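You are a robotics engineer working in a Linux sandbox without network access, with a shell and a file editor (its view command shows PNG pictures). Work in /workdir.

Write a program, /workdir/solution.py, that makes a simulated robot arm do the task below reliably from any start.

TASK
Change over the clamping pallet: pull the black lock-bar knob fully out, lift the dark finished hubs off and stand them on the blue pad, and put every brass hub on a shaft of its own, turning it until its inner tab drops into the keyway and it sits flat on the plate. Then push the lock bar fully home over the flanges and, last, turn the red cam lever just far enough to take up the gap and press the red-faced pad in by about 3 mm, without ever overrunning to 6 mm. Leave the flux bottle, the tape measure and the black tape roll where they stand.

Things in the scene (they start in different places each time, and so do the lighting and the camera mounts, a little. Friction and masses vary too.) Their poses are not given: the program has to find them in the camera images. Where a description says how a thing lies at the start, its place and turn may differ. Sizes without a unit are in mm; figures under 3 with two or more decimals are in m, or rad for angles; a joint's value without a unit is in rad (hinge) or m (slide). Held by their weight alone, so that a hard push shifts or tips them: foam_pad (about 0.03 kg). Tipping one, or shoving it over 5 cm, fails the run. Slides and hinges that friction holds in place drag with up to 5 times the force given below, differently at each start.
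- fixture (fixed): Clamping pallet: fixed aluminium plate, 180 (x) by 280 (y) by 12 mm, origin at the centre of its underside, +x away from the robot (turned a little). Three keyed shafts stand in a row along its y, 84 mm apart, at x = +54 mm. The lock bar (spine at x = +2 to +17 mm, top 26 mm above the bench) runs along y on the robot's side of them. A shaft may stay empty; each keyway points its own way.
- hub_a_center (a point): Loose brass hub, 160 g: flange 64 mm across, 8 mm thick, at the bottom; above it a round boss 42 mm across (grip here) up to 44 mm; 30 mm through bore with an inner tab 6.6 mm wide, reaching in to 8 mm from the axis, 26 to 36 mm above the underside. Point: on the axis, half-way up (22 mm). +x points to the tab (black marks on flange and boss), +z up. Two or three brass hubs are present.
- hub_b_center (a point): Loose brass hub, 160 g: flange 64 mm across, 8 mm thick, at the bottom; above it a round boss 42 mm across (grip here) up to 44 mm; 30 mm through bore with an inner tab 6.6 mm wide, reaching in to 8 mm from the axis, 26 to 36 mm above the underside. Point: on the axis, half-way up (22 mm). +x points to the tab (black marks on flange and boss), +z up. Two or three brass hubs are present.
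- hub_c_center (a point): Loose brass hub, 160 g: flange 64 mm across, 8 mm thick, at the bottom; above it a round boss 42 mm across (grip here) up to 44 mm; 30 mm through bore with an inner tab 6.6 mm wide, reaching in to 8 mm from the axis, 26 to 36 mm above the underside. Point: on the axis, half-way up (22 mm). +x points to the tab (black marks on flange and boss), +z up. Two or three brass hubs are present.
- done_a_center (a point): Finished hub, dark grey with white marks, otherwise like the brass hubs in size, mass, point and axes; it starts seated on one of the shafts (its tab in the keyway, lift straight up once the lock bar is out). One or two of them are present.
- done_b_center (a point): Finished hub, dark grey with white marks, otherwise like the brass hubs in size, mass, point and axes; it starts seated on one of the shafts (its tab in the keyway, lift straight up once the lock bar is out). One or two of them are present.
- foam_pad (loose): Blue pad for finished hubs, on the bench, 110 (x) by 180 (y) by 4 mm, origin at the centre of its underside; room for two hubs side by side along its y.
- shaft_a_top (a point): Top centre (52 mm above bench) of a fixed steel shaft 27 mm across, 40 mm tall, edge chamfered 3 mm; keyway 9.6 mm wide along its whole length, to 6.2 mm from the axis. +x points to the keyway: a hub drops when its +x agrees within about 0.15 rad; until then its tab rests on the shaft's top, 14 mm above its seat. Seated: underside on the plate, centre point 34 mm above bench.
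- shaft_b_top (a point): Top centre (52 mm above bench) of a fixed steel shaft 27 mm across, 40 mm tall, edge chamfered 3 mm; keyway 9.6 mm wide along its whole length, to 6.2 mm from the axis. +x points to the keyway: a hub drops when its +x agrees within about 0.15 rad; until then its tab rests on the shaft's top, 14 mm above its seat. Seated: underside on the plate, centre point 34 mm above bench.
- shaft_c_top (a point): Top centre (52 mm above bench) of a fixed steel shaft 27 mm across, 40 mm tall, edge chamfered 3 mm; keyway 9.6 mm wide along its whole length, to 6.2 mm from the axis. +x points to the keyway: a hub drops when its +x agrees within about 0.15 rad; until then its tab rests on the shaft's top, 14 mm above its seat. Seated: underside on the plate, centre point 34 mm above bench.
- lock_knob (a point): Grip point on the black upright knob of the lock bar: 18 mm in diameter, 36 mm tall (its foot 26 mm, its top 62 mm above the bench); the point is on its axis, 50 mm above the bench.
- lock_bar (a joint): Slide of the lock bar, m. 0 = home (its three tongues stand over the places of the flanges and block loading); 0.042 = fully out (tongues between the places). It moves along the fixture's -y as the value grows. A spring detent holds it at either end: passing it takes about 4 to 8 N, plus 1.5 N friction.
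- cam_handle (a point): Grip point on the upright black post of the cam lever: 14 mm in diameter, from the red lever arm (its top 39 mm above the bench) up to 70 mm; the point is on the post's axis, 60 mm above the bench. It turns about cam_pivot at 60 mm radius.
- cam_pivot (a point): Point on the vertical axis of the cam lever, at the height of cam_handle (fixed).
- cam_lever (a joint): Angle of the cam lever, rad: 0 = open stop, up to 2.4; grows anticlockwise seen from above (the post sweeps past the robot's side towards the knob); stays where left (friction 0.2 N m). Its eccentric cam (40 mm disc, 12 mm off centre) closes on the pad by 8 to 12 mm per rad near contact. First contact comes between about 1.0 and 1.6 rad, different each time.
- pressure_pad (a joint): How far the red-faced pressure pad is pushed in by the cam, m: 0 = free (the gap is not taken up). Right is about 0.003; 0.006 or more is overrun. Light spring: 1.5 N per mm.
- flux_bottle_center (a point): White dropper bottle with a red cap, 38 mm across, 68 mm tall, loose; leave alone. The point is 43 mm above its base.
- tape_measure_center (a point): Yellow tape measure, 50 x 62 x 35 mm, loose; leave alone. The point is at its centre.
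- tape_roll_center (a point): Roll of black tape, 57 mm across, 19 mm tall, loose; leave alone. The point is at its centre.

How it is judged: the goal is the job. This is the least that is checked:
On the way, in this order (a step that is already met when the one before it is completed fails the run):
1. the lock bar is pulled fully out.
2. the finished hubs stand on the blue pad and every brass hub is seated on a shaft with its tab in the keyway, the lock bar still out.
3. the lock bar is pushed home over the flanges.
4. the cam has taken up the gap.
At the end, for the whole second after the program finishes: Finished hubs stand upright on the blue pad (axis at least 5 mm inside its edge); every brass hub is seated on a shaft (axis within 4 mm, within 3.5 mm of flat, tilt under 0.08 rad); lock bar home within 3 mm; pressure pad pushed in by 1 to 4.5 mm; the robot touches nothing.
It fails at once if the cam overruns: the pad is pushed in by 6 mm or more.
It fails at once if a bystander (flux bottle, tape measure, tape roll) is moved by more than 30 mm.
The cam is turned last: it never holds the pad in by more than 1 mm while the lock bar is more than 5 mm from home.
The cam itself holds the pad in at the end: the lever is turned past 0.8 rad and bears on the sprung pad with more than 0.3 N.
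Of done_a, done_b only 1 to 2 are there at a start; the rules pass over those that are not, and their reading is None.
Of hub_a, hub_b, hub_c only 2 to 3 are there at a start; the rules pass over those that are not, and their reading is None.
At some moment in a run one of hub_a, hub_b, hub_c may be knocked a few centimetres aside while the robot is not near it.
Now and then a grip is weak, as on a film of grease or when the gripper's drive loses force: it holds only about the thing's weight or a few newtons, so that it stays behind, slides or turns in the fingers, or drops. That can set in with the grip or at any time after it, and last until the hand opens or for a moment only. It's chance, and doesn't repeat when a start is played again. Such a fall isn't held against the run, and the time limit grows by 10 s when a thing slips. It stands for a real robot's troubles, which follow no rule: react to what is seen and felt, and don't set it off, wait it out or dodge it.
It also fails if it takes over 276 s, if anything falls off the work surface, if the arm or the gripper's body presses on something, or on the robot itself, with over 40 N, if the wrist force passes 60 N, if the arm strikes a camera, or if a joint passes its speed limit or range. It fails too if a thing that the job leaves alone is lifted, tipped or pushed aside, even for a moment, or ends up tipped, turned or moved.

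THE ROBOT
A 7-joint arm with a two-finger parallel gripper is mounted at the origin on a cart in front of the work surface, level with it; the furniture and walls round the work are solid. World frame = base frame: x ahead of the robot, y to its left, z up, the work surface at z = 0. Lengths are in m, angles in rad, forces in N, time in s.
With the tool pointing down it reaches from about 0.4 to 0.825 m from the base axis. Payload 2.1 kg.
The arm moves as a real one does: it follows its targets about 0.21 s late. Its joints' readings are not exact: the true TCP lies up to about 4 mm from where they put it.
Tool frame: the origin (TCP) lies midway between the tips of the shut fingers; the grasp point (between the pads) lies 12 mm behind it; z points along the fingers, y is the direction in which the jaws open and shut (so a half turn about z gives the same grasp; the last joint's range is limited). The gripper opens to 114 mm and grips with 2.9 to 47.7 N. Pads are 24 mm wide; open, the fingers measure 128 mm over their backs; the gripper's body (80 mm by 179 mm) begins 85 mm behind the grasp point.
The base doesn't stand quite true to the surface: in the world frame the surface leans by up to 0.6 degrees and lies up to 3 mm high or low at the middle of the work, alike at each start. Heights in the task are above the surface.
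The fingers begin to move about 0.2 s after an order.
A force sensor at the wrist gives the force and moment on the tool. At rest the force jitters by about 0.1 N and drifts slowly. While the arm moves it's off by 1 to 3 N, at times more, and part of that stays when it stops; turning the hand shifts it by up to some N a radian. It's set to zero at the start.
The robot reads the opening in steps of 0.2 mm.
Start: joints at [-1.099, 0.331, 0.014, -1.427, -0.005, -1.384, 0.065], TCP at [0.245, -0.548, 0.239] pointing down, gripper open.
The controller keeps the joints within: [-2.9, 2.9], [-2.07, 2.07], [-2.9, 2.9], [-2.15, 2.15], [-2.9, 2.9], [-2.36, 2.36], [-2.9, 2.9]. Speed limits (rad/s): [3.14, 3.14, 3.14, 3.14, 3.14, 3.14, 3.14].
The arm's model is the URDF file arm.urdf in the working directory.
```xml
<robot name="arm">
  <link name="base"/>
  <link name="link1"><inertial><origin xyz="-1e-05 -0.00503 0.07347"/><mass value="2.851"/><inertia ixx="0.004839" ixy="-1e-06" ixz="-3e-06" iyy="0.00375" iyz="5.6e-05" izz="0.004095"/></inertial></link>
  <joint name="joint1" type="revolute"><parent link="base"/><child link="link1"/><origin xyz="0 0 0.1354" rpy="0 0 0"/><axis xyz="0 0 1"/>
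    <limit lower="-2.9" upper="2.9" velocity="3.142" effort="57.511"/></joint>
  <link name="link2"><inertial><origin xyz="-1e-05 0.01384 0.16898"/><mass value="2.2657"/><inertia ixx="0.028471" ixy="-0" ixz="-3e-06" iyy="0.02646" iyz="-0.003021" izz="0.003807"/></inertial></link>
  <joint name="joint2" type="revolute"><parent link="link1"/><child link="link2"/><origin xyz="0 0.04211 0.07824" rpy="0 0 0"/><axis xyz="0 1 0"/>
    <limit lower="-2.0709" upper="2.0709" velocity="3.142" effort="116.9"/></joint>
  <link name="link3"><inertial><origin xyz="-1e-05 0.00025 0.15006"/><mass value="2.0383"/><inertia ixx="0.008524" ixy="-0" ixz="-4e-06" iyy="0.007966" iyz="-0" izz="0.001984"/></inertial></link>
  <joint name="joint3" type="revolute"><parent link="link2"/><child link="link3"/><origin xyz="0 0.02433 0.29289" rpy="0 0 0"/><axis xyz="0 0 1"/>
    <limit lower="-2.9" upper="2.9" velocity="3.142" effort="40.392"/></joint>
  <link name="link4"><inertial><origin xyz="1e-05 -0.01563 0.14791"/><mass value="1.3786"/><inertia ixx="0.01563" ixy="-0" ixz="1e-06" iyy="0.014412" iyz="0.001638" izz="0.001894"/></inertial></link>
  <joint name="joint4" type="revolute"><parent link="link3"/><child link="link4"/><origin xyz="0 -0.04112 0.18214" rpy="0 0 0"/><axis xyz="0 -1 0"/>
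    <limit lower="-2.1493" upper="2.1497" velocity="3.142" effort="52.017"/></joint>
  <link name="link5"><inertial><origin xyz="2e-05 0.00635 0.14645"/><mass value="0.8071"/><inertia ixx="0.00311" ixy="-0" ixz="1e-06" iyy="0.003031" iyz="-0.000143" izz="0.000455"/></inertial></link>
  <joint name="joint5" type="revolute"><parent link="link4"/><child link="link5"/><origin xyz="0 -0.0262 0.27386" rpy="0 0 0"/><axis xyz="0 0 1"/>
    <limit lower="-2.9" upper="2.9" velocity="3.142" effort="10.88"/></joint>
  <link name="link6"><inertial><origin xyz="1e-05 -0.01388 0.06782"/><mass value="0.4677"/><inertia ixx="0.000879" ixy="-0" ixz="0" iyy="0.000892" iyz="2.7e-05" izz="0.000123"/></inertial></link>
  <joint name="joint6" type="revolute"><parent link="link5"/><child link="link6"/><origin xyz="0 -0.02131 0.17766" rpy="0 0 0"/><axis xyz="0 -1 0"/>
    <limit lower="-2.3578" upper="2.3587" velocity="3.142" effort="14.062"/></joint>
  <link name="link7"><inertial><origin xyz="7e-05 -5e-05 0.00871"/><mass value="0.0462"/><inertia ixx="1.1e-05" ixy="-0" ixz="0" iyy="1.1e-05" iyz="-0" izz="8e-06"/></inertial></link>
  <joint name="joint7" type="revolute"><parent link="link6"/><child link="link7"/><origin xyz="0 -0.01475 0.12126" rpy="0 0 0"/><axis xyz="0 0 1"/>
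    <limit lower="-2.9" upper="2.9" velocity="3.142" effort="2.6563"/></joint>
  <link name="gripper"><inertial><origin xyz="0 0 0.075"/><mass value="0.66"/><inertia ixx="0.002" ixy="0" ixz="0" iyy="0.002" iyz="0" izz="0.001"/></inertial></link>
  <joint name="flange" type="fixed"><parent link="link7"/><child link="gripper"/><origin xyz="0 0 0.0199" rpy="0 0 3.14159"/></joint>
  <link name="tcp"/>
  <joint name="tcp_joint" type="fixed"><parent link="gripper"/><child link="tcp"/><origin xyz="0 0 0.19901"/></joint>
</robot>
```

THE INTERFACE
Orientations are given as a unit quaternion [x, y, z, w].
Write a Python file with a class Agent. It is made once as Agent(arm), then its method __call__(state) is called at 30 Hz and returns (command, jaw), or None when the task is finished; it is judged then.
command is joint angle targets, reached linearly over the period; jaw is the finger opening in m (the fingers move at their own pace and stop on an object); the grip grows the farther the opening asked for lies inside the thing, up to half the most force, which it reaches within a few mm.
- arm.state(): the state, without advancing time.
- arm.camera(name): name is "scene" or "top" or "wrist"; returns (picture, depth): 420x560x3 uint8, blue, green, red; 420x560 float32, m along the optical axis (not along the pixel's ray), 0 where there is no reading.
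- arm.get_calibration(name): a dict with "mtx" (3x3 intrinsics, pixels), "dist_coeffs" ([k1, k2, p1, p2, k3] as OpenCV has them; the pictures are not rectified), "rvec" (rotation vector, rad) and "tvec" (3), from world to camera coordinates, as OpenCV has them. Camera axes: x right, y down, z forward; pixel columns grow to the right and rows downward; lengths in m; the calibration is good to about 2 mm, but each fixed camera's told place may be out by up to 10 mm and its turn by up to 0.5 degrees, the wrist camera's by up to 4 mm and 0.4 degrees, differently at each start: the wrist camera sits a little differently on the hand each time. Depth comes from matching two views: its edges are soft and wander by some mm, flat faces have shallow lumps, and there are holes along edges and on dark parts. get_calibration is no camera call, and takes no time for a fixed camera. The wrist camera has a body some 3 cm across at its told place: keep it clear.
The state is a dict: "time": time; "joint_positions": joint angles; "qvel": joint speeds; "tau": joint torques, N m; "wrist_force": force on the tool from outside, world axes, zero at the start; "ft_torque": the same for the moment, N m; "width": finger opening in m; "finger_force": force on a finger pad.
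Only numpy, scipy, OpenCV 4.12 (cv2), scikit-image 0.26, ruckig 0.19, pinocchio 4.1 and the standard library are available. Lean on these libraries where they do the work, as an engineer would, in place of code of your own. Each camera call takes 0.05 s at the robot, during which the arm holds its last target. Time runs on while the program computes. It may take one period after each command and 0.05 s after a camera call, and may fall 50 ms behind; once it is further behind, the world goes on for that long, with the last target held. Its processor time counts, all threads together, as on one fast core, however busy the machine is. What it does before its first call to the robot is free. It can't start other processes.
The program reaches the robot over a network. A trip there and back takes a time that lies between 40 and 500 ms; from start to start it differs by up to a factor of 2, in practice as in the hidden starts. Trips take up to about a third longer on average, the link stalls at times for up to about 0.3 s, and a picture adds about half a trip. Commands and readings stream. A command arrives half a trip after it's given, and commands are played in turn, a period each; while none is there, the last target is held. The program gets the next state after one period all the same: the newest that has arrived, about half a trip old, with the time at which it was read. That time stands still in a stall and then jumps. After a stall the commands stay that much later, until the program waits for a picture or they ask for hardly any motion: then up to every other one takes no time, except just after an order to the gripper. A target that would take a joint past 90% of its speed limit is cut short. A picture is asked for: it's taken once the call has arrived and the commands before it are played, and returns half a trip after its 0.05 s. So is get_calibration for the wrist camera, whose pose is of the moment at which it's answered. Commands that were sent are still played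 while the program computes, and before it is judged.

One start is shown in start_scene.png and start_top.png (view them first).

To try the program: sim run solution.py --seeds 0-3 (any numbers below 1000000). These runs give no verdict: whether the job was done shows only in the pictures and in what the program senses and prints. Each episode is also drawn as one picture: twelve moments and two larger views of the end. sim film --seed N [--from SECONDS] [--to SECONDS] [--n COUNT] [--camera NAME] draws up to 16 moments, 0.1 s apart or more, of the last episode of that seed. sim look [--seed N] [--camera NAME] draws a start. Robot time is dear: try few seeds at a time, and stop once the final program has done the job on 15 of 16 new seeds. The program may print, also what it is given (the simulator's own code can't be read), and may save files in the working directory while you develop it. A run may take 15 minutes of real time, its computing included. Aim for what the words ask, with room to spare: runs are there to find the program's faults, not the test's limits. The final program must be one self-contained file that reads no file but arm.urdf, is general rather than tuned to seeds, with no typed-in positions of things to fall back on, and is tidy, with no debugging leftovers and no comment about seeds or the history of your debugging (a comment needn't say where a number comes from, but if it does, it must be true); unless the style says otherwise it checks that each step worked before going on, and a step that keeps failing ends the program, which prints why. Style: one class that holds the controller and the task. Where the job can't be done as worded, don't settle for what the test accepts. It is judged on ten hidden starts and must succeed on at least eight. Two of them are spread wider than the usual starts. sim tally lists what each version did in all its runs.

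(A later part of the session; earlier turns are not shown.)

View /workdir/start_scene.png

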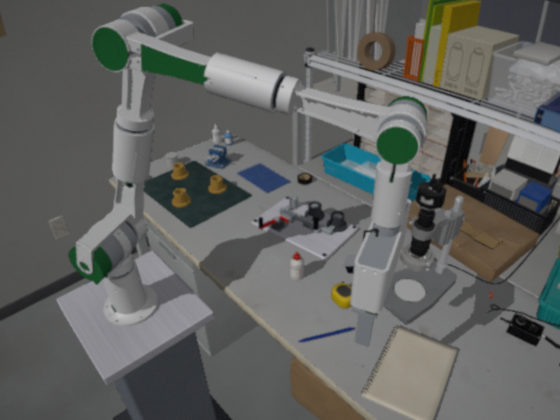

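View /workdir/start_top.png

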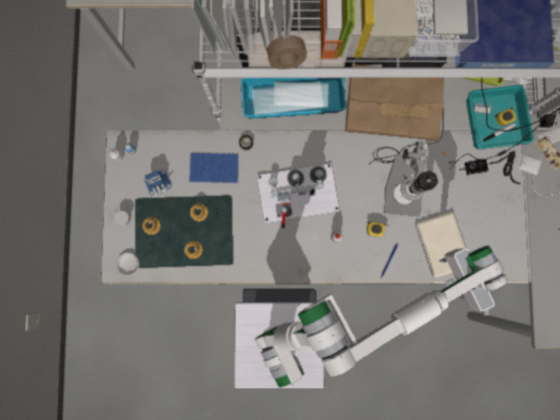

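```bash
cd /workdir; cat > solution.py <<'E'
"""Change over the clamping pallet: unlock it, swap the hubs, lock it and set the cam.

Everything is found with the wrist camera. Depth gives rough places and heights; the outlines of
the parts, fitted to the edges of the colour picture, give the exact places. The task is written
as generators that yield once per control period. Lengths are in m, angles in rad.
"""
from types import SimpleNamespace

import cv2
import numpy as np
import pinocchio as pin
from ruckig import InputParameter, Ruckig, Synchronization, Trajectory

PERIOD = 1 / 30
TRIES = 4

# The pallet, in its own frame.
PLATE_SIZE, PLATE_TOP = (0.180, 0.280), 0.012
SCREWS = [(x, y, 0.015) for x in (-0.080, 0.080) for y in (-0.130, 0.130)]
SHAFT_TOP = 0.052
SHAFTS = [(0.054, y, SHAFT_TOP) for y in (0.084, 0.0, -0.084)]
KNOB_TOP, BAR_TRAVEL = 0.062, 0.042
POST_TOP, LEVER_TOP, LEVER_LENGTH = 0.070, 0.039, 0.060
PRESSURE_PAD_TOP, PRESS_DEPTH = 0.034, 0.003
CAM_FREE, CAM_LAST, CAM_RISE = 0.9, 2.1, 0.012  # before any contact, beyond any need, most m/rad

HUB_HEIGHT, BOSS_WIDTH = 0.044, 0.042
FOAM_SIZE, FOAM_TOP = (0.110, 0.180), 0.004

# The hand.
JAW_WIDE, JAW_HUB, JAW_POST = 0.114, 0.062, 0.036
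LIGHT_GRIP, FIRM_GRIP = 0.002, 0.008  # how far inside the thing the opening is asked for
GRIP_DEPTH = 0.021                    # fingertips below the top of the thing
TRAVEL_HEIGHT, CARRY_HEIGHT, SURVEY_HEIGHT = 0.095, 0.120, 0.280
SURVEY = [(0.50, 0.65), (0.63, 0.45), (0.55, -0.15)]  # radius and bearing of each overview
INNER_REACH, WRIST_RANGE = 0.43, 2.7


def wrap(angle):
    return (angle + np.pi) % (2 * np.pi) - np.pi


def bearing(vector):
    return np.arctan2(vector[1], vector[0])


def heading(angle):
    return np.array([np.cos(angle), np.sin(angle), 0.0])


def apart(a, b):
    """Horizontal distance between two points."""
    return np.hypot(a[0] - b[0], a[1] - b[1])


def frame(origin, yaw=0.0):
    return pin.SE3(pin.rpy.rpyToMatrix(0.0, 0.0, float(yaw)), np.array(origin, float)).homogeneous


def transform(matrix, points):
    return np.asarray(points) @ matrix[:3, :3].T + matrix[:3, 3]


def local(matrix, points):
    return transform(np.linalg.inv(matrix), points)


def line(start, end, count=12):
    """Outline of a straight edge: pairs of a point on it and a point just further along."""
    share = (np.arange(count)[:, None] + [0.5, 0.6]) / count
    return np.add(start, share[..., None] * np.subtract(end, start))


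def circle(centre, radius, count=32, gap=0.0):
    """Outline of a level circle, left open for `gap` rad on either side of +x."""
    angle = np.linspace(gap, 2 * np.pi - gap, count, endpoint=gap > 0)[:, None] + [0, 0.01]
    return np.add(centre, radius * np.stack([np.cos(angle), np.sin(angle), 0 * angle], -1))


def maximise(score, span, step):
    """Best offset within +-span on a grid that is then refined, and its score."""
    best, span, step = np.zeros(len(span)), np.array(span), np.array(step)
    for _ in range(4):
        axes = [np.arange(-n, n + 1) * s for n, s in zip(np.ceil(span / step), step)]
        grid = best + np.stack(np.meshgrid(*axes), -1).reshape(-1, len(span))
        scores = score(grid)
        best, span, step = grid[scores.argmax()], np.minimum(span, step), step / 2
    return best, scores.max()


def fit_plane(points, level):
    """Coefficients of z = a x + b y + c for the nearly level face at about z = level."""
    terms = np.c_[points[:, :2], np.ones(len(points))]
    plane = np.array([0.0, 0.0, level])
    for band in (0.004, 0.003, 0.002, 0.0015):
        near = abs(terms @ plane - points[:, 2]) < band
        plane = np.linalg.lstsq(terms[near], points[near, 2], rcond=None)[0]
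    return plane


class Agent:
    def __init__(self, arm):
        cv2.setNumThreads(1)
        self.arm = arm
        self.model = pin.buildModelFromUrdf("arm.urdf")
        self.data = self.model.createData()
        self.tcp = self.model.getFrameId("tcp")

        self.state = arm.state()
        self.joints = np.array(self.state["joint_positions"])
        tool = self.forward(self.joints)
        self.pose = np.r_[tool[:3, 3], bearing(tool[:, 0])]  # x, y, z, yaw; the tool points down
        self.jaw = JAW_WIDE

        told = arm.get_calibration("wrist")
        self.lens, self.distortion = told["mtx"], np.ravel(told["dist_coeffs"])
        camera = pin.SE3(pin.exp3(np.ravel(told["rvec"])), np.ravel(told["tvec"])).inverse()
        self.mount = np.linalg.inv(tool) @ camera.homogeneous
        pixels = np.dstack(np.meshgrid(np.arange(560.0), np.arange(420.0)))
        rays = cv2.undistortPoints(pixels.reshape(-1, 1, 2), self.lens, self.distortion)
        self.rays = np.dstack([rays.reshape(pixels.shape), np.ones(pixels.shape[:2])])

        self.bench = None    # plane of the work surface
        self.pallet = None   # frame of the pallet, renewed with each close look
        self.foam = None     # frame of the blue pad
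        self.steps = self.change_over()

    def __call__(self, state):
        self.state = state
        try:
            next(self.steps)
        except StopIteration:
            return None
        except RuntimeError as reason:
            print(f"Stopped: {reason}.")
            return None
        return self.joints.copy(), self.jaw

    # ------------------------------------------------------------------ motion

    def forward(self, joints):
        pin.framesForwardKinematics(self.model, self.data, np.asarray(joints))
        return self.data.oMf[self.tcp].homogeneous

    def aim(self, pose):
        """Set the joint targets for a tool pose. Joint 3 stays put, so the elbow stays up."""
        rotation = pin.rpy.rpyToMatrix(np.pi, 0.0, pose[3])
        limit = self.model.upperPositionLimit - 0.02
        free = [0, 1, 3, 4, 5, 6]
        joints = self.joints.copy()
        for _ in range(4):
            tool = self.forward(joints)
            error = np.r_[pose[:3] - tool[:3, 3], pin.log3(rotation @ tool[:3, :3].T)]
            jacobian = pin.computeFrameJacobian(self.model, self.data, joints, self.tcp,
                                                pin.LOCAL_WORLD_ALIGNED)
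            joints[free] += np.linalg.solve(jacobian[:, free], error)
        if np.any(abs(joints) > limit) or np.linalg.norm(error) > 0.001:
            raise RuntimeError(f"the pose {pose.round(3)} is out of reach")
        self.joints, self.pose = joints, pose

    def wait(self, seconds):
        for _ in range(round(seconds / PERIOD)):
            yield

    def settle(self):
        """Wait until the readings have caught up with the targets, or contact holds them back."""
        for count in range(45):
            behind = abs(self.state["joint_positions"] - self.joints).max()
            if abs(self.state["qvel"]).max() < 0.02 and (behind < 0.002 or count > 20):
                return
            yield

    def move(self, place, yaw=None, speed=0.35, turn_speed=1.6):
        """Stream a straight move of the tool."""
        plan, path = InputParameter(4), Trajectory(4)
        plan.current_position = list(self.pose)
        plan.target_position = [*place, self.pose[3] if yaw is None else yaw]
        plan.max_velocity = [speed] * 3 + [turn_speed]
        plan.max_acceleration = [0.8] * 3 + [4.0]
        plan.max_jerk = [5.0] * 3 + [25.0]
        plan.synchronization = Synchronization.Phase
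        Ruckig(4).calculate(plan, path)
        for time in np.arange(0, path.duration, PERIOD) + PERIOD:
            self.aim(np.array(path.at_time(min(time, path.duration))[0]))
            yield

    def guarded(self, motion, limit):
        """Play a motion to its end; if the force changes by `limit`, stop and return False."""
        yield from self.settle()
        rest = np.array(self.state["wrist_force"])
        for part in (motion, self.settle()):
            for _ in part:
                if np.linalg.norm(self.state["wrist_force"] - rest) > limit:
                    tool = self.forward(self.state["joint_positions"])
                    yaw = self.pose[3] + wrap(bearing(tool[:, 0]) - self.pose[3])
                    for pose in np.linspace(self.pose, np.r_[tool[:3, 3], yaw], 5)[1:]:
                        self.aim(pose)
                        yield
                    return False
                yield
        return True

    def move_vertically(self, z, speed=0.05, limit=12.0):
        return (yield from self.guarded(self.move([*self.pose[:2], z], speed=speed), limit))

    def above(self, place, height):
        """The point at a height above the bench."""
        return np.array([place[0], place[1], self.bench @ [place[0], place[1], 1] + height])

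    def travel(self, place, yaw=None, height=TRAVEL_HEIGHT):
        """Rise clear of the parts, then go to a height above a place."""
        clear = self.above(self.pose, min(height, CARRY_HEIGHT))
        if self.pose[2] < clear[2] - 0.005:
            yield from self.move(clear)
        yield from self.move(self.above(place, height), yaw)

    def set_jaw(self, opening):
        """Order an opening and wait until the fingers stand still."""
        self.jaw = opening
        start, widths = self.state["time"], {}
        while self.state["time"] < start + 2.5:
            yield
            widths[self.state["time"]] = self.state["width"]
            ended = abs(self.state["width"] - opening) < 0.002 or self.state["finger_force"] > 1
            if self.state["time"] > start + 0.6 and ended and np.ptp([*widths.values()][-4:]) < 3e-4:
                return

    def grasp(self, top, yaw, width, squeeze):
        """Take an upright round thing, given the centre of its top; True if it is in the hand."""
        opening = self.jaw
        yield from self.move(top + [0, 0, 0.008], yaw)
        if (yield from self.move_vertically(top[2] - GRIP_DEPTH)):
            yield from self.set_jaw(width - squeeze)
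            if abs(self.state["width"] - width) < 0.003 and self.state["finger_force"] > 1:
                return True
            yield from self.set_jaw(opening)
        return False

    # ------------------------------------------------------------------ pictures

    def snap(self):
        """Take a wrist picture at rest and work out its edges and colours."""
        yield from self.settle()
        image, depth = self.arm.camera("wrist")
        tool = self.forward(self.arm.state()["joint_positions"])
        smooth = cv2.GaussianBlur(np.log(image.astype(np.float32) + 20), (0, 0), 0.6)
        across, down = (cv2.Scharr(smooth, -1, *axis, scale=1 / 32) for axis in ((1, 0), (0, 1)))
        xx, yy, xy = (across * across).mean(2), (down * down).mean(2), (across * down).mean(2)
        # Edge directions as doubled angles, so that it doesn't matter which side is brighter.
        edges = np.dstack([yy - xx, -2 * xy]) / (xx + yy + 1e-4)[..., None] ** 0.75
        hue, saturation, value = cv2.split(cv2.cvtColor(image, cv2.COLOR_BGR2HSV))
        vivid = (saturation > 70) & (value > 25)
        return SimpleNamespace(
            image=image, depth=np.where(depth > 0, depth, np.nan), tool=tool, edges=edges,
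            brass=vivid & (hue > 10) & (hue < 35), blue=vivid & (hue > 100) & (hue < 130),
            red=vivid & (saturation > 120) & ((hue < 8) | (hue > 172)))

    def place_in_world(self, view):
        view.camera = view.tool @ self.mount
        view.points = transform(view.camera, self.rays * view.depth[..., None])
        if self.bench is None:
            low = view.points[abs(view.points[..., 2]) < 0.02][::10]
            self.bench = fit_plane(low, np.percentile(low[:, 2], 30))
        view.height = view.points[..., 2] - view.points[..., :2] @ self.bench[:2] - self.bench[2]
        return view

    def look(self):
        return self.place_in_world((yield from self.snap()))

    def look_at_pallet(self, point, height=TRAVEL_HEIGHT):
        """Look straight down on a point of the pallet and renew the pallet's frame."""
        yaw = bearing(self.pallet[:, 0])
        camera = pin.rpy.rpyToMatrix(np.pi, 0.0, yaw) @ self.mount[:3, 3]
        yield from self.travel(transform(self.pallet, point) - camera, yaw, height)
        view = yield from self.look()
        self.fit_pallet(view)
        return view

    def project(self, camera, points):
        seen = local(camera, points)
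        flat = seen[..., :2] / seen[..., 2:]
        x, y = flat[..., :1], flat[..., 1:]
        k1, k2, p1, p2, k3 = self.distortion
        r2 = np.minimum(x * x + y * y, 2.0)
        flat = flat * (1 + r2 * (k1 + r2 * (k2 + r2 * k3)) + 2 * (p1 * y + p2 * x)) + r2 * [p2, p1]
        return (flat * np.diag(self.lens)[:2] + self.lens[:2, 2]).astype(np.float32)

    def sample(self, view, layer, points):
        """Values of a picture layer where a grid of world points appears in it."""
        return cv2.remap(layer.astype(np.float32), self.project(view.camera, points), None,
                         cv2.INTER_LINEAR)

    def edge_scores(self, edges, camera, outlines):
        """How well each of a batch of outlines lies along the edges of a picture."""
        pixels = self.project(camera, outlines)
        along = pixels[:, :, 1] - pixels[:, :, 0]
        angle = 2 * np.arctan2(along[..., 1], along[..., 0])
        found = cv2.remap(edges, pixels[:, :, 0], None, cv2.INTER_CUBIC)
        return (found[..., 0] * np.cos(angle) + found[..., 1] * np.sin(angle)).mean(1)

    def fit_outline(self, view, outline, guess, shift, turn=0.0):
        """Slide and turn a frame in its own plane until its outline fits; returns it and a score."""
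        def score(grid):
            x, y, yaw = grid.T[:, :, None, None]
            flat = (outline[..., 0] + 1j * outline[..., 1]) * np.exp(1j * yaw) + x + 1j * y
            moved = np.stack([flat.real, flat.imag, outline[..., 2] + 0 * x], -1)
            return self.edge_scores(view.edges, np.linalg.inv(guess) @ view.camera, moved)

        step = 0.0008
        radius = np.linalg.norm(outline[..., :2], axis=-1).max()
        (x, y, yaw), best = maximise(score, [shift, shift, turn], [step, step, step / radius])
        return guess @ frame([x, y, 0], yaw), best

    def calibrate_mount(self, views):
        """Correct the camera's place on the hand from where the open finger pads appear."""
        half = self.state["width"] / 2
        pads = np.vstack([edge for y in (-half, half) for edge in (
            line((-0.010, y, 0), (0.010, y, 0)), line((-0.012, y, -0.003), (-0.012, y, -0.050)))])
        edges = sum(view.edges for view in views)
        shift, _ = maximise(
            lambda grid: self.edge_scores(edges, self.mount, pads + grid[:, None, None]),
            [0.007, 0.007, 0.008], [0.0007, 0.0007, 0.002])
        self.mount = frame(-shift) @ self.mount

    # ------------------------------------------------------------------ finding things

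    def find_rectangle(self, view, mask, size, height):
        """Score and rough frame of the best match of a mask to a level rectangle."""
        cell, count, half = 0.003, 150, 62
        origin = self.above(view.tool[:3, 3], height)
        steps = np.arange(-count, count + 1) * cell
        grid = origin + np.dstack(np.meshgrid(steps, steps, [0.0], indexing="ij"))
        plan = self.sample(view, mask, grid)
        patch = grid[count - half:count + half + 1, count - half:count + half + 1]
        matches = []
        for yaw in np.arange(-np.pi / 2, np.pi / 2, 0.04):
            beyond = (abs(local(frame(origin, yaw), patch)[..., :2]) - np.divide(size, 2)).max(-1)
            inside, around = beyond < 0, (beyond >= 0) & (beyond < 0.015)
            template = inside / inside.sum() - 0.5 * around / around.sum()
            scores = cv2.matchTemplate(plan, template.astype(np.float32), cv2.TM_CCORR)
            _, score, _, (column, row) = cv2.minMaxLoc(scores)
            matches.append((score, frame(self.above(grid[row + half, column + half], 0), yaw)))
        return max(matches, key=lambda match: match[0])

    def fit_pallet(self, view, shift=0.005, turn=0.0):
        """Renew the pallet's frame: height and lean from its plate, place from its screws."""
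        points = local(self.pallet, view.points[::3, ::3]) - [0, 0, PLATE_TOP]
        points = points[np.all(abs(points) < [*np.divide(PLATE_SIZE, 2), 0.005], -1)]
        if len(points) < 200:
            raise RuntimeError("the pallet is not in view")
        a, b, c = fit_plane(points, np.median(points[:, 2]))
        lean = pin.SE3(pin.exp3(np.array([b, -a, 0])), np.array([0, 0, c])).homogeneous
        screws = np.vstack([circle(screw, r, 12) for screw in SCREWS for r in (0.0055, 0.003)])
        fitted, score = self.fit_outline(view, screws, self.pallet @ lean, shift, turn)
        self.pallet = fitted if score > 0.04 else self.pallet @ lean

    def round_tops(self, view, floor, radius):
        """Rough centres of the round tops of about a given radius that rise above `floor`."""
        tall = (view.height > floor) & (view.height < 0.088)
        solid = cv2.morphologyEx(tall.astype(np.uint8), cv2.MORPH_CLOSE, np.ones((3, 3)))
        solid = cv2.morphologyEx(solid, cv2.MORPH_OPEN, np.ones((2, 2)))
        count, labels, stats, _ = cv2.connectedComponentsWithStats(solid)
        tops = []
        for label in 1 + np.flatnonzero(stats[1:, cv2.CC_STAT_AREA] > 60):
            points = view.points[tall & (labels == label)]
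            points = points[points[:, 2] > np.percentile(points[:, 2], 90) - 0.005]
            centre, size = cv2.minEnclosingCircle((1000 * points[:, :2]).astype(np.float32))
            if abs(size / 1000 - radius - 0.001) < 0.005:
                tops.append(np.r_[np.divide(centre, 1000), np.percentile(points[:, 2], 60)])
        return tops

    def ring(self, view, layer, centre, radii):
        """A picture layer sampled round level circles: a row per radius, a column per degree."""
        return self.sample(view, layer, np.array([circle(centre, r, 360)[:, 0] for r in radii]))

    def fit_hub(self, view, top, shift=0.005):
        """Exact top centre, colour and tab direction of the upright hub near `top`, or None."""
        rim, flange = (0.017, 0.018, 0.019), (0.026, 0.028, 0.030)
        to_flange = np.array([0, 0, -0.036])
        outline = np.vstack([circle((0, 0, 0), 0.021), circle((0, 0, 0), 0.015),
                             circle(to_flange, 0.032)])
        for reach in (shift, 0.002):
            fitted, score = self.fit_outline(view, outline, frame(top), reach)
            levels = self.ring(view, view.points[..., 2], fitted[:3, 3], rim)
            levels = levels[abs(levels - top[2]) < 0.005]
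            if score < 0.06 or len(levels) < 200:
                return None
            top = np.r_[fitted[:2, 3], np.percentile(levels, 60)]
        brass = self.ring(view, view.brass, top, rim).mean() > 0.5
        darkness = 0
        for centre, radii in ((top, rim), (top + to_flange, flange)):
            shade = np.log(self.ring(view, view.image[..., 2], centre, radii).mean(0) + 10)
            darkness += np.maximum(np.minimum(np.roll(shade, 10), np.roll(shade, -10)) - shade, 0)
        degrees = darkness.argmax() + np.arange(-8, 9)
        tab = np.radians(np.average(degrees, weights=darkness[degrees % 360] + 1e-9))
        return SimpleNamespace(top=top, brass=brass, tab=tab if darkness.max() > 0.5 else None)

    def find_hubs(self, view):
        hubs = [self.fit_hub(view, top) for top in self.round_tops(view, 0.036, BOSS_WIDTH / 2)]
        return [hub for hub in hubs if hub]

    def hub_on_shaft(self, view, shaft):
        """The hub on a shaft, with its height above the seat as `lift`, or None."""
        axis = transform(self.pallet, shaft)
        radius = np.linalg.norm(view.points[..., :2] - axis[:2], axis=-1)
        levels = view.points[(abs(radius - 0.0185) < 0.002) & (abs(view.height - 0.066) < 0.014), 2]
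        if len(levels) < 250:
            return None
        hub = self.fit_hub(view, np.r_[axis[:2], np.percentile(levels, 70)], 0.003)
        if hub:
            hub.lift = local(self.pallet, hub.top)[2] - PLATE_TOP - HUB_HEIGHT
        return hub

    def hub_in_hand(self, view):
        points = local(view.tool, view.points)
        between = np.all(abs(points - [0, 0, -0.020]) < [0.030, 0.016, 0.022], -1)
        if between.sum() < 300:
            return None
        top = transform(view.tool, [0, 0, np.percentile(points[between, 2], 15)])
        return self.fit_hub(view, top, 0.008)

    def find_keyway(self, view, shaft):
        """Direction of a bare shaft's keyway: roughly from depth, then from its edges."""
        top = transform(self.pallet, shaft)
        solid = self.ring(view, view.points[..., 2] > top[2] - 0.006, top, (0.008, 0.0095, 0.011))
        notch = sum(np.roll(1 - solid.mean(0), shift) * (30 - abs(shift)) for shift in range(-29, 30))
        outline = np.vstack(
            [circle((0, 0, 0), 0.0105, 20, 0.5), circle((0, 0, -0.003), 0.0135, 20, 0.4),
             line((0.0062, -0.0045, 0), (0.0062, 0.0045, 0), 14)]
            + [edge for y in (-0.0048, 0.0048) for edge in (
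                line((0.0065, y, 0), (0.0093, y, 0), 5), line((0.0093, y, 0), (0.0126, y, -0.003), 5))])
        fitted, _ = self.fit_outline(view, outline, frame(top, np.radians(notch.argmax())), 0.0015, 0.3)
        return bearing(fitted[:, 0])

    def find_post(self, view, height, foot, radius):
        """Top centre, in the pallet's frame, of one of the two black posts."""
        for top in self.round_tops(view, height - 0.012, radius):
            x, y, z = local(self.pallet, top)
            if abs(z - height) < 0.004 and -0.14 < x < 0.02 and abs(y) < 0.14:
                outline = np.vstack([circle((0, 0, level), radius) for level in (height, foot)])
                fitted, _ = self.fit_outline(view, outline, self.pallet @ frame([x, y, 0]), 0.004)
                return local(self.pallet, transform(fitted, [0, 0, height]))
        return None

    def find_lever(self, view):
        """Frame of the cam lever on the pallet: origin under the pivot, +x towards the post."""
        post = self.find_post(view, POST_TOP, LEVER_TOP, 0.007)
        if post is None:
            return None
        red = local(self.pallet, view.points[view.red])
        arm = red[(abs(red[:, 2] - LEVER_TOP) < 0.003) & (apart(red.T, post) < LEVER_LENGTH)]
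        if len(arm) < 100:
            return None
        angle = bearing(post - arm.mean(0))
        outline = np.vstack(
            [circle((0, 0, 0.041), 0.009), circle((LEVER_LENGTH, 0, POST_TOP), 0.007)]
            + [line((0.012, y, LEVER_TOP), (0.052, y, LEVER_TOP)) for y in (-0.007, 0.007)])
        guess = frame(post * [1, 1, 0] - LEVER_LENGTH * heading(angle), angle)
        fitted, _ = self.fit_outline(view, outline, self.pallet @ guess, 0.004, 0.08)
        return np.linalg.inv(self.pallet) @ fitted

    def find_red_face(self, view, pivot):
        """Place along the pallet's x of the back edge of the pressure pad's red facing."""
        xs = pivot[0] + np.arange(0.016, 0.045, 0.0001)
        ys = pivot[1] + np.arange(-0.016, 0.004, 0.0005)
        grid = np.dstack(np.meshgrid(xs, ys, [PRESSURE_PAD_TOP], indexing="ij"))
        _, green, red = self.sample(view, view.image, transform(self.pallet, grid)).mean(1).T
        redness = (red - green) / (red + green + 1)
        redness -= np.median(redness)
        if redness.max() < 0.15:
            raise RuntimeError("the red face of the pressure pad can't be seen")
        return xs[redness.argmax() + np.argmax(redness[redness.argmax():] < redness.max() / 2)]

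    # ------------------------------------------------------------------ the task

    def change_over(self):
        loose = yield from self.survey()
        view = yield from self.look_at_pallet(SHAFTS[1])
        finished = [shaft for shaft in SHAFTS if self.hub_on_shaft(view, shaft)]
        home = yield from self.locate_knob()
        yield from self.slide_bar(home[1] - BAR_TRAVEL)
        for shaft, y in zip(finished, (0.043, -0.043)):
            yield from self.unload(shaft, y)
        loose.sort(key=lambda hub: apart(hub.top, self.pallet[:3, 3]))
        for shaft, hub in zip(SHAFTS[:len(loose)][::-1], loose):
            yield from self.load(shaft, hub.top)
        yield from self.slide_bar(home[1])
        yield from self.set_cam()
        print("Done")

    def survey(self):
        views = [(yield from self.snap())]
        for angle in np.linspace(bearing(self.pose), 0, 3)[:2]:
            yield from self.move(INNER_REACH * heading(angle) + [0, 0, SURVEY_HEIGHT], angle)
        for radius, angle in SURVEY:
            yield from self.move(radius * heading(angle) + [0, 0, SURVEY_HEIGHT], 0.0)
            views.append((yield from self.snap()))
        self.calibrate_mount(views)
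        views = [self.place_in_world(view) for view in views[:0:-1]]
        score, self.pallet = max((self.find_rectangle(v, (v.height > 0.008) & (v.height < 0.075), PLATE_SIZE, PLATE_TOP) for v in views[:2]), key=lambda m: m[0])
        self.fit_pallet(views[0], 0.008, 0.04)
        score, self.foam = max((self.find_rectangle(v, v.blue & (v.height < 0.010), FOAM_SIZE, FOAM_TOP) for v in views[:2]), key=lambda m: m[0])
        loose = []
        for view in views[::-1]:
            loose += [h for h in self.find_hubs(view) if h.brass and all(apart(h.top, o.top) > 0.05 for o in loose)]
        return loose

    def locate_knob(self):
        for attempt in range(TRIES):
            view = yield from self.look_at_pallet((0.02 - 0.02 * attempt, -0.06, 0))
            knob = self.find_post(view, KNOB_TOP, 0.026, 0.009)
            if knob is not None:
                return knob
        raise RuntimeError("the lock bar's knob can't be found")

    def slide_bar(self, goal):
        self.jaw = JAW_POST
        for _ in range(TRIES + 1):
            knob = yield from self.locate_knob()
            if abs(goal - knob[1]) < 0.0012:
                return
            if (yield from self.grasp(transform(self.pallet, knob), None, 0.018, FIRM_GRIP)):
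                stroke = goal - knob[1] + np.sign(goal - knob[1]) * 0.001
                yield from self.guarded(self.move(self.pose[:3] + stroke * self.pallet[:3, 1], speed=0.03), 30)
                yield from self.set_jaw(JAW_POST)
        raise RuntimeError("the lock bar won't slide to its end")

    def unload(self, shaft, y):
        self.jaw = JAW_HUB
        view = yield from self.look_at_pallet(np.add(shaft, (0.04, 0, 0)))
        hub = self.hub_on_shaft(view, shaft)
        yield from self.grasp(hub.top, None, BOSS_WIDTH, FIRM_GRIP)
        yield from self.move_vertically(self.pose[2] + 0.048, limit=25)
        place = transform(self.foam, (0, y, 0))
        yield from self.travel(place, None, CARRY_HEIGHT)
        view = yield from self.look()
        hub = self.hub_in_hand(view)
        if not hub:
            raise RuntimeError("lost")
        level = np.nanmedian(view.points[view.blue & (apart(view.points.T, place).T < 0.08), 2])
        yield from self.move_vertically(self.pose[2] + level + HUB_HEIGHT - hub.top[2] + 0.0005, 0.08)
        yield from self.set_jaw(JAW_HUB)

    def load(self, shaft, place):
        self.jaw = JAW_WIDE
        view = yield from self.look_at_pallet(shaft)
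        key = self.find_keyway(view, shaft)
        yield from self.travel(place, 0.0, CARRY_HEIGHT)
        view = yield from self.look()
        hub = min((h for h in self.find_hubs(view) if h.brass), key=lambda h: apart(h.top, place))
        ahead = bearing(hub.top)
        yaw = ahead + np.clip(wrap(bearing(self.pallet[:, 0]) + hub.tab - key - ahead), -WRIST_RANGE, WRIST_RANGE)
        turn = wrap(yaw + key - hub.tab)
        self.jaw = JAW_HUB
        yield from self.travel(hub.top, yaw, 0.075)
        view = yield from self.look()
        hub = self.fit_hub(view, hub.top)
        yield from self.grasp(hub.top, None, BOSS_WIDTH, LIGHT_GRIP)
        yield from self.travel(transform(self.pallet, shaft), turn, CARRY_HEIGHT)
        view = yield from self.look()
        self.fit_pallet(view)
        hub = self.hub_in_hand(view)
        if not hub:
            raise RuntimeError("lost")
        target = self.pose[:3] + transform(self.pallet, shaft) - hub.top + [0, 0, HUB_HEIGHT]
        yield from self.move(target + [0, 0, 0.005], turn + (wrap(key - hub.tab) if hub.tab is not None else 0))
        if (yield from self.move_vertically(target[2] - 0.010, 0.03)):
            yield from self.move_vertically(target[2] - 0.039, 0.03)
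        yield from self.set_jaw(JAW_HUB)
        view = yield from self.look_at_pallet(np.add(shaft, (0.04, 0, 0)))
        self.hub_on_shaft(view, shaft)

    def swing_lever(self, pivot, angle):
        """Carry the gripped post round the pivot, turning the hand with it."""
        start = self.pose
        count = round((0.5 + abs(angle) / 0.5) / PERIOD)
        for turn in angle * (1 - np.cos(np.linspace(0, np.pi, count))) / 2:
            self.aim(np.r_[transform(frame(pivot, turn), start[:3] - pivot), start[3] + turn])
            yield

    def set_cam(self):
        view = yield from self.look_at_pallet((-0.08, 0.05, 0))
        lever = self.find_lever(view)
        free = self.find_red_face(view, lever[:3, 3])
        world = self.pallet @ lever
        post = transform(world, (LEVER_LENGTH, 0, POST_TOP))
        yield from self.travel(post, bearing(-world[:, 0]))
        yield from self.grasp(post, None, 0.014, FIRM_GRIP)
        step = CAM_FREE
        for _ in range(9):
            yield from self.guarded(self.swing_lever(world[:3, 3], step), 35)
            view = yield from self.look()
            self.fit_pallet(view)
            pressed = self.find_red_face(view, lever[:3, 3]) - free
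            if pressed > PRESS_DEPTH - 0.0004:
                break
            step = min(PRESS_DEPTH - pressed, PRESS_DEPTH) / CAM_RISE
        yield from self.set_jaw(JAW_POST)
        view = yield from self.look_at_pallet((-0.08, 0.05, 0))
        self.find_lever(view)
        print(self.find_red_face(view, lever[:3, 3]) - free)
E
cat > hooks.py <<'E'

import pickle as _pk, inspect as _in, time as _t, traceback as _tb
np.set_printoptions(precision=4,suppress=True,linewidth=200)
_LOG=[];_V=[];_TXT=[]
def _f(x):
    if isinstance(x,SimpleNamespace):
        return 'v%d'%x.n if hasattr(x,'image') else '{'+' '.join(k+'='+_f(v) for k,v in vars(x).items())+'}'
    if isinstance(x,np.ndarray):
        if x.shape==(4,4):return 'F%s@%.3f'%((x[:3,3]*1000).round(1),bearing(x[:,0]))
        return str((x*1000).round(1)) if x.size<8 else '#%d'%len(x)
    if isinstance(x,(list,tuple)):return '('+','.join(map(_f,x))+')'
    if isinstance(x,(float,np.floating)):return '%.4f'%x
    if _in.isgenerator(x):return x.__name__
    return str(x)
def _w(n):
    f=getattr(Agent,n)
    def say(s,a,r,e=''):_TXT.append('%6.1f %s%s -> %s %s'%(s.state['time'],n,_f(a),_f(r),e))
    if _in.isgeneratorfunction(f):
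        def g(s,*a,**k):
            i=len(_LOG);r=yield from f(s,*a,**k);e=''
            if n=='snap':r.n=len(_V);_V.append(dict(image=r.image,depth=r.depth,tool=r.tool,t=s.state['time'],pallet=s.pallet,width=s.state['width']));return r
            if n=='guarded':
                F=np.array([l[0]['wrist_force'] for l in _LOG[i:]]);F=F-F[0];e='peak %s end %s at %s'%(F[np.linalg.norm(F,axis=1).argmax()].round(1),F[-1].round(1),_f(s.pose))
            if n=='set_jaw':e='w %.1f f %.1f F %s'%(s.state['width']*1000,s.state['finger_force'],(s.state['wrist_force']-_LOG[i][0]['wrist_force']).round(1))
            say(s,a,r,e);return r
    else:
        def g(s,*a,**k):
            t=_t.process_time();r=f(s,*a,**k);t=_t.process_time()-t
            say(s,a,r,(_f(s.mount[:3,3]) if n=='calibrate_mount' else '')+(' cpu%.2f'%t if t>.15 else ''));return r
    setattr(Agent,n,g)
for _n in list(vars(Agent)):
    if _n[0]!='_' and _n not in 'forward aim wait settle move move_vertically above travel place_in_world look look_at_pallet project sample edge_scores ring swing_lever swing fit_pallet holding tool_rotation on_foam shaft_under solve reachable'.split():_w(_n)
_c=Agent.__call__
def _call(s,st):
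    try:r=_c(s,st)
    except Exception:print(_tb.format_exc());r=None
    _LOG.append((st,s.pose.copy(),s.jaw))
    if st['time']>274:print('TIMEOUT');r=None
    if not hasattr(s,'_id'):s._id='%05d'%(int(abs(st['joint_positions']).sum()*1e9)%100000);print('id',s._id)
    if r is None or len(_LOG)%60==0:open('d/%s.txt'%s._id,'w').write('\n'.join(_TXT)+'\n')
    if r is None:_pk.dump(dict(V=_V,L=_LOG,mount=s.mount,bench=s.bench,foam=s.foam,lens=s.lens,distortion=s.distortion),open('d/%s.pkl'%s._id,'wb'))
    return r
Agent.__call__=_call
E
cat > touch.py <<'E'

_sv=Agent.survey
def _survey(s):
    r=yield from _sv(s)
    s.jaw=0.0
    yield from s.look_at_pallet((-0.02,-0.02,0))
    p=transform(s.pallet,(-0.06,-0.03,PLATE_TOP))
    yield from s.travel(p);yield from s.move(p+[0,0,.007],speed=.1);yield from s.settle();yield from s.wait(.3);F=s.state['wrist_force'][2]
    for h in np.arange(.006,-.006,-.0005):
        yield from s.move(p+[0,0,h]);yield from s.wait(.4);f=s.state['wrist_force'][2]-F
        if f>1:print('touch h %.1f meas %.2f f %.1f'%(h*1000,1000*(s.forward(s.state['joint_positions'])[2,3]-p[2]),f))
        if f>14:break
    return r
Agent.survey=_survey
E
cat solution.py hooks.py touch.py > dev.py; time sim run dev.py --seeds 0; cat d/*.txt
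```

```text
seed 0: ran (62.37 s, 1.36 s of it while the program computed)
  peaks (forces smoothed over 0.04 s; joint_speed as a share of its limit): {'wrist_N': 16.38, 'joint_speed': 0.3}
  printed:
    id 55392
    touch h 1.0 meas 1.50 f 3.2
    touch h 0.5 meas 1.45 f 6.3
    touch h -0.0 meas 1.43 f 7.9
    touch h -0.5 meas 1.40 f 9.8
    touch h -1.0 meas 1.38 f 11.8
    touch h -1.5 meas 1.35 f 13.9
    touch h -2.0 meas 1.33 f 15.7
    Stopped: the lock bar won't slide to its end.
seed 0 drawn, picture: /workdir/pics/film_4_0.png
1 run
   8.9 calibrate_mount((v0,v1,v2,v3)) -> None [  76.6  -23.3 -176.3]
   8.9 find_rectangle(v3,#420,(0.1800,0.2800),0.0120) -> (0.9360,F[597.6 -99.7  -2.5]@-0.091)  cpu0.15
   8.9 find_rectangle(v2,#420,(0.1800,0.2800),0.0120) -> (0.3704,F[561.2   9.9  -2.6]@-1.571)  cpu0.15
   8.9 fit_outline(v3,#96,F[597.6 -99.7  -2.6]@-0.091,0.0080,0.0400) -> (F[ 598.1 -101.8   -2.6]@-0.078,0.5158)  cpu0.30
   8.9 find_rectangle(v3,#420,(0.1100,0.1800),0.0040) -> (0.9545,F[651.6 158.3  -3.2]@0.029)  cpu0.16
   8.9 find_rectangle(v2,#420,(0.1100,0.1800),0.0040) -> (0.9596,F[654.2 159.9  -3.3]@0.029)  cpu0.15
   8.9 round_tops(v1,0.0360,0.0210) -> ([482.6 310.6  38.5],[452.2 564.5  33.7],[386.1 294.5  38. ],[373.7 430.4  37.4]) 
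   8.9 fit_outline(v1,#96,F[482.6 310.6  38.5]@0.000,0.0050) -> (F[483.1 312.   38.5]@0.000,0.4129) 
   8.9 fit_outline(v1,#96,F[483.1 312.   37.7]@0.000,0.0020) -> (F[483.1 312.   37.7]@0.000,0.4120) 
   8.9 fit_hub(v1,[482.6 310.6  38.5]) -> {top=[483.1 312.   37.6] brass=True tab=3.8292} 
   8.9 fit_outline(v1,#96,F[452.2 564.5  33.7]@0.000,0.0050) -> (F[446.8 557.5  33.7]@0.000,0.0994) 
   8.9 fit_outline(v1,#96,F[446.8 557.5  33.2]@0.000,0.0020) -> (F[446.9 557.7  33.2]@0.000,0.0997) 
   8.9 fit_hub(v1,[452.2 564.5  33.7]) -> {top=[446.9 557.7  33.2] brass=False tab=None} 
   8.9 fit_outline(v1,#96,F[386.1 294.5  38. ]@0.000,0.0050) -> (F[385.7 294.5  38. ]@0.000,0.3246) 
   8.9 fit_outline(v1,#96,F[385.7 294.5  37.7]@0.000,0.0020) -> (F[385.7 294.5  37.7]@0.000,0.3242) 
   8.9 fit_hub(v1,[386.1 294.5  38. ]) -> {top=[385.7 294.5  37.7] brass=True tab=3.2244} 
   8.9 fit_outline(v1,#96,F[373.7 430.4  37.4]@0.000,0.0050) -> (F[373.3 432.7  37.4]@0.000,0.4583) 
   8.9 fit_outline(v1,#96,F[373.3 432.7  37. ]@0.000,0.0020) -> (F[373.2 432.8  37. ]@0.000,0.4581) 
   8.9 fit_hub(v1,[373.7 430.4  37.4]) -> {top=[373.2 432.8  37. ] brass=True tab=0.2321} 
   8.9 find_hubs(v1) -> ({top=[483.1 312.   37.6] brass=True tab=3.8292},{top=[446.9 557.7  33.2] brass=False tab=None},{top=[385.7 294.5  37.7] brass=True tab=3.2244},{top=[373.2 432.8  37. ] brass=True tab=0.2321}) 
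   8.9 round_tops(v2,0.0360,0.0210) -> ([483.3 311.9  38.6],[451.2 566.2  34. ],[384.8 293.6  38.7]) 
   8.9 fit_outline(v2,#96,F[483.3 311.9  38.6]@0.000,0.0050) -> (F[481.6 312.7  38.6]@0.000,0.4349) 
   8.9 fit_outline(v2,#96,F[481.6 312.7  37.9]@0.000,0.0020) -> (F[481.4 312.6  37.9]@0.000,0.4357) 
   8.9 fit_hub(v2,[483.3 311.9  38.6]) -> {top=[481.4 312.6  37.7] brass=True tab=3.8275} 
   8.9 fit_outline(v2,#96,F[451.2 566.2  34. ]@0.000,0.0050) -> (F[456.7 563.1  34. ]@0.000,0.0832) 
   8.9 fit_outline(v2,#96,F[456.7 563.1  33.4]@0.000,0.0020) -> (F[456.5 563.4  33.4]@0.000,0.0835) 
   8.9 fit_hub(v2,[451.2 566.2  34. ]) -> {top=[456.5 563.4  33.4] brass=False tab=None} 
   8.9 fit_outline(v2,#96,F[384.8 293.6  38.7]@0.000,0.0050) -> (F[384.4 294.6  38.7]@0.000,0.4383) 
   8.9 fit_outline(v2,#96,F[384.4 294.6  38.4]@0.000,0.0020) -> (F[384.3 294.5  38.4]@0.000,0.4385) 
   8.9 fit_hub(v2,[384.8 293.6  38.7]) -> {top=[384.3 294.5  38.4] brass=True tab=3.1781} 
   8.9 find_hubs(v2) -> ({top=[481.4 312.6  37.7] brass=True tab=3.8275},{top=[456.5 563.4  33.4] brass=False tab=None},{top=[384.3 294.5  38.4] brass=True tab=3.1781}) 
   8.9 round_tops(v3,0.0360,0.0210) -> ([ 651.8 -105.5   49.8],[ 645.9 -189.7   50.3],[589.8 -47.2  34. ],[382.5 291.1  39.9]) 
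   8.9 fit_outline(v3,#96,F[ 651.8 -105.5   49.8]@0.000,0.0050) -> (F[ 651.  -106.9   49.8]@0.000,0.3546) 
   8.9 fit_outline(v3,#96,F[ 651.  -106.9   51. ]@0.000,0.0020) -> (F[ 651.2 -106.8   51. ]@0.000,0.3521) 
   8.9 fit_hub(v3,[ 651.8 -105.5   49.8]) -> {top=[ 651.2 -106.8   51. ] brass=False tab=2.7884} 
   8.9 fit_outline(v3,#96,F[ 645.9 -189.7   50.3]@0.000,0.0050) -> (F[ 645.3 -190.    50.3]@0.000,0.3911) 
   8.9 fit_outline(v3,#96,F[ 645.3 -190.    51.7]@0.000,0.0020) -> (F[ 645.2 -189.6   51.7]@0.000,0.3916) 
   8.9 fit_hub(v3,[ 645.9 -189.7   50.3]) -> {top=[ 645.2 -189.6   51.7] brass=False tab=None} 
   8.9 fit_outline(v3,#96,F[589.8 -47.2  34. ]@0.000,0.0050) -> (F[587.1 -52.4  34. ]@0.000,0.1101) 
   8.9 fit_outline(v3,#96,F[587.1 -52.4  32.5]@0.000,0.0020) -> (F[587.  -52.4  32.5]@0.000,0.1081) 
   8.9 fit_hub(v3,[589.8 -47.2  34. ]) -> {top=[587.  -52.4  32.3] brass=False tab=None} 
   8.9 fit_outline(v3,#96,F[382.5 291.1  39.9]@0.000,0.0050) -> (F[382.1 296.1  39.9]@0.000,0.3510) 
   8.9 fit_outline(v3,#96,F[382.1 296.1  39.3]@0.000,0.0020) -> (F[381.7 296.5  39.3]@0.000,0.3516) 
   8.9 fit_hub(v3,[382.5 291.1  39.9]) -> {top=[381.7 296.5  39.3] brass=True tab=3.1553} 
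   8.9 find_hubs(v3) -> ({top=[ 651.2 -106.8   51. ] brass=False tab=2.7884},{top=[ 645.2 -189.6   51.7] brass=False tab=None},{top=[587.  -52.4  32.3] brass=False tab=None},{top=[381.7 296.5  39.3] brass=True tab=3.1553}) 
   8.9 survey() -> ({top=[483.1 312.   37.6] brass=True tab=3.8292},{top=[385.7 294.5  37.7] brass=True tab=3.2244},{top=[373.2 432.8  37. ] brass=True tab=0.2321}) 
  11.9 fit_outline(v4,#96,F[ 598.1 -101.8   -3.2]@-0.078,0.0050,0.0000) -> (F[ 599.2 -101.1   -3.2]@-0.078,0.2151) 
  26.0 fit_outline(v5,#96,F[ 599.2 -101.1   -2.6]@-0.078,0.0050,0.0000) -> (F[ 599.3 -101.3   -2.6]@-0.078,0.4432) 
  26.0 hub_on_shaft(v5,(0.0540,0.0840,0.0520)) -> None 
  26.0 fit_outline(v5,#96,F[ 653.2 -105.4   53.1]@0.000,0.0030) -> (F[ 653.  -105.2   53.1]@0.000,0.3346) 
  26.0 fit_outline(v5,#96,F[ 653.  -105.2   52.9]@0.000,0.0020) -> (F[ 653.  -105.2   52.9]@0.000,0.3386) 
  26.0 fit_hub(v5,[ 653.2 -105.4   53.1],0.0030) -> {top=[ 653.  -105.2   52.9] brass=False tab=2.8079} 
  26.0 hub_on_shaft(v5,(0.0540,0.0000,0.0520)) -> {top=[ 653.  -105.2   52.9] brass=False tab=2.8079 lift=-0.0004} 
  26.0 fit_outline(v5,#96,F[ 646.7 -189.1   53.3]@0.000,0.0030) -> (F[ 646.8 -188.3   53.3]@0.000,0.3670) 
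  26.0 fit_outline(v5,#96,F[ 646.8 -188.3   53.1]@0.000,0.0020) -> (F[ 646.8 -188.3   53.1]@0.000,0.3699) 
  26.0 fit_hub(v5,[ 646.7 -189.1   53.3],0.0030) -> {top=[ 646.8 -188.3   53.1] brass=False tab=None} 
  26.0 hub_on_shaft(v5,(0.0540,-0.0840,0.0520)) -> {top=[ 646.8 -188.3   53.1] brass=False tab=None lift=-0.0004} 
  27.6 fit_outline(v6,#96,F[ 599.3 -101.3   -2.7]@-0.078,0.0050,0.0000) -> (F[ 598.6 -101.1   -2.7]@-0.078,0.3628) 
  27.6 round_tops(v6,0.0500,0.0090) -> ([ 645.6 -189.3   49.2],[657.9 -23.8  48.8],[ 585.  -150.5   59.2],[489.3 -18.7  67.1]) 
  27.6 fit_outline(v6,#64,F[ 584.8 -150.6   -2.6]@-0.078,0.0040) -> (F[ 585.1 -150.    -2.6]@-0.078,0.4768) 
  27.6 find_post(v6,0.0620,0.0260,0.0090) -> [ -9.6 -49.9  62. ] 
  27.6 locate_knob() -> [ -9.6 -49.9  62. ] 
  27.9 fit_outline(v7,#96,F[ 598.6 -101.1   -2.7]@-0.078,0.0050,0.0000) -> (F[ 598.5 -101.3   -2.7]@-0.078,0.3467) 
  27.9 round_tops(v7,0.0500,0.0090) -> ([ 646.2 -189.4   49.3],[657.7 -24.1  48.9],[ 584.7 -150.5   59.2],[489.7 -18.8  66.9]) 
  27.9 fit_outline(v7,#64,F[ 584.5 -150.7   -2.5]@-0.078,0.0040) -> (F[ 584.8 -150.3   -2.5]@-0.078,0.4784) 
  27.9 find_post(v7,0.0620,0.0260,0.0090) -> [ -9.9 -49.9  62. ] 
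  27.9 locate_knob() -> [ -9.9 -49.9  62. ] 
  30.3 guarded(move,12.0000) -> True peak [-1.3 -1.3  0.1] end [-0.7 -0.3 -0. ] at [ 584.9 -150.1   38.5  -77.5]
  31.0 set_jaw(0.0100) -> None w 17.7 f 23.9 F [-0.  -0.7 -0.2]
  31.0 grasp([ 584.9 -150.1   59.5],None,0.0180,0.0080) -> True 
  33.4 guarded(move,30) -> True peak [-0.1 10.7  8.2] end [-0.1 10.7  8. ] at [ 581.6 -193.    38.6  -77.5]
  34.0 set_jaw(0.0360) -> None w 36.1 f 2.8 F [ 1.3 -4.4 -5.4]
  35.8 fit_outline(v8,#96,F[ 598.5 -101.3   -2.7]@-0.078,0.0050,0.0000) -> (F[ 598.8 -101.2   -2.7]@-0.078,0.2584) 
  35.8 round_tops(v8,0.0500,0.0090) -> ([ 646.2 -189.1   49.4],[658.2 -23.7  48.8],[ 583.8 -176.8   59.2],[490.1 -19.   66.6]) 
  35.8 fit_outline(v8,#64,F[ 583.7 -176.9   -2.5]@-0.078,0.0040) -> (F[ 583.4 -177.4   -2.5]@-0.078,0.4865) 
  35.8 find_post(v8,0.0620,0.0260,0.0090) -> [ -9.5 -77.1  62. ] 
  35.8 locate_knob() -> [ -9.5 -77.1  62. ] 
  38.1 guarded(move,12.0000) -> True peak [-1.9  0.1  1.3] end [-1.6  0.9  0.6] at [ 583.5 -177.2   38.5  -77.5]
  38.7 set_jaw(0.0100) -> None w 17.7 f 23.8 F [ 0.5 -1.  -0.3]
  38.7 grasp([ 583.5 -177.2   59.5],None,0.0180,0.0080) -> True 
  40.1 guarded(move,30) -> True peak [ 0.7 10.9  7.2] end [ 0.3 10.6  7.2] at [ 582.3 -192.9   38.5  -77.5]
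  40.8 set_jaw(0.0360) -> None w 36.1 f 2.8 F [ 0.6 -4.1 -3.7]
  42.6 fit_outline(v9,#96,F[ 598.8 -101.2   -2.7]@-0.078,0.0050,0.0000) -> (F[ 598.9 -101.3   -2.7]@-0.078,0.2567) 
  42.6 round_tops(v9,0.0500,0.0090) -> ([658.4 -24.   48.9],[ 582.9 -178.    59.2],[489.5 -18.8  66.5]) 
  42.6 fit_outline(v9,#64,F[ 582.8 -178.1   -2.5]@-0.078,0.0040) -> (F[ 583.2 -178.3   -2.5]@-0.078,0.4796) 
  42.6 find_post(v9,0.0620,0.0260,0.0090) -> [ -9.7 -78.   62. ] 
  42.6 locate_knob() -> [ -9.7 -78.   62. ] 
  44.9 guarded(move,12.0000) -> True peak [-0.7  1.5  0. ] end [-0.3  0.2  0.2] at [ 583.3 -178.2   38.5  -77.5]
  45.5 set_jaw(0.0100) -> None w 17.7 f 23.8 F [-0.2 -1.2 -0.5]
  45.5 grasp([ 583.3 -178.2   59.5],None,0.0180,0.0080) -> True 
  46.9 guarded(move,30) -> True peak [ 1.1 10.5  6.9] end [ 1.  10.4  6.8] at [ 582.2 -193.    38.5  -77.5]
  47.5 set_jaw(0.0360) -> None w 36.1 f 2.7 F [ 0.4 -3.8 -3.8]
  49.3 fit_outline(v10,#96,F[ 598.9 -101.3   -2.7]@-0.078,0.0050,0.0000) -> (F[ 598.8 -101.1   -2.7]@-0.078,0.2596) 
  49.3 round_tops(v10,0.0500,0.0090) -> ([ 646.4 -189.7   49.4],[657.9 -23.8  48.9],[ 583.6 -179.3   59.2],[489.5 -19.   66.6]) 
  49.3 fit_outline(v10,#64,F[ 583.5 -179.4   -2.5]@-0.078,0.0040) -> (F[ 583.1 -178.7   -2.5]@-0.078,0.4942) 
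  49.3 find_post(v10,0.0620,0.0260,0.0090) -> [ -9.6 -78.6  62. ] 
  49.3 locate_knob() -> [ -9.6 -78.6  62. ] 
  51.7 guarded(move,12.0000) -> True peak [-0.9  0.3 -0.6] end [-0.2 -0.1 -0.6] at [ 583.2 -178.6   38.5  -77.5]
  52.3 set_jaw(0.0100) -> None w 17.7 f 23.8 F [ 0.1 -1.  -0.6]
  52.3 grasp([ 583.2 -178.6   59.5],None,0.0180,0.0080) -> True 
  53.7 guarded(move,30) -> True peak [ 1.  10.7  7.4] end [ 0.9 10.6  7.3] at [ 582.1 -192.8   38.5  -77.5]
  54.3 set_jaw(0.0360) -> None w 36.1 f 2.6 F [ 0.1 -4.2 -3.5]
  56.1 fit_outline(v11,#96,F[ 598.8 -101.1   -2.7]@-0.078,0.0050,0.0000) -> (F[ 598.9 -101.3   -2.7]@-0.078,0.2628) 
  56.1 round_tops(v11,0.0500,0.0090) -> ([ 646.3 -189.4   49.4],[658.4 -23.7  48.8],[ 582.7 -178.4   59.4],[489.2 -19.   66.5]) 
  56.1 fit_outline(v11,#64,F[ 582.6 -178.5   -2.5]@-0.078,0.0040) -> (F[ 583.  -178.9   -2.5]@-0.078,0.4788) 
  56.1 find_post(v11,0.0620,0.0260,0.0090) -> [ -9.8 -78.6  62. ] 
  56.1 locate_knob() -> [ -9.8 -78.6  62. ] 
  58.4 guarded(move,12.0000) -> True peak [-1.3  0.4 -0.1] end [0.  0.5 0.1] at [ 583.1 -178.8   38.5  -77.5]
  59.0 set_jaw(0.0100) -> None w 17.7 f 23.9 F [-0.1 -0.6 -0.6]
  59.0 grasp([ 583.1 -178.8   59.5],None,0.0180,0.0080) -> True 
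  60.3 guarded(move,30) -> True peak [ 1.2 10.1  7. ] end [1.2 9.8 6.7] at [ 582.  -193.    38.5  -77.5]
  61.0 set_jaw(0.0360) -> None w 36.1 f 2.7 F [ 0.4 -4.3 -3.6]

real	1m32.346s
user	0m0.014s
sys	0m0.016s
```

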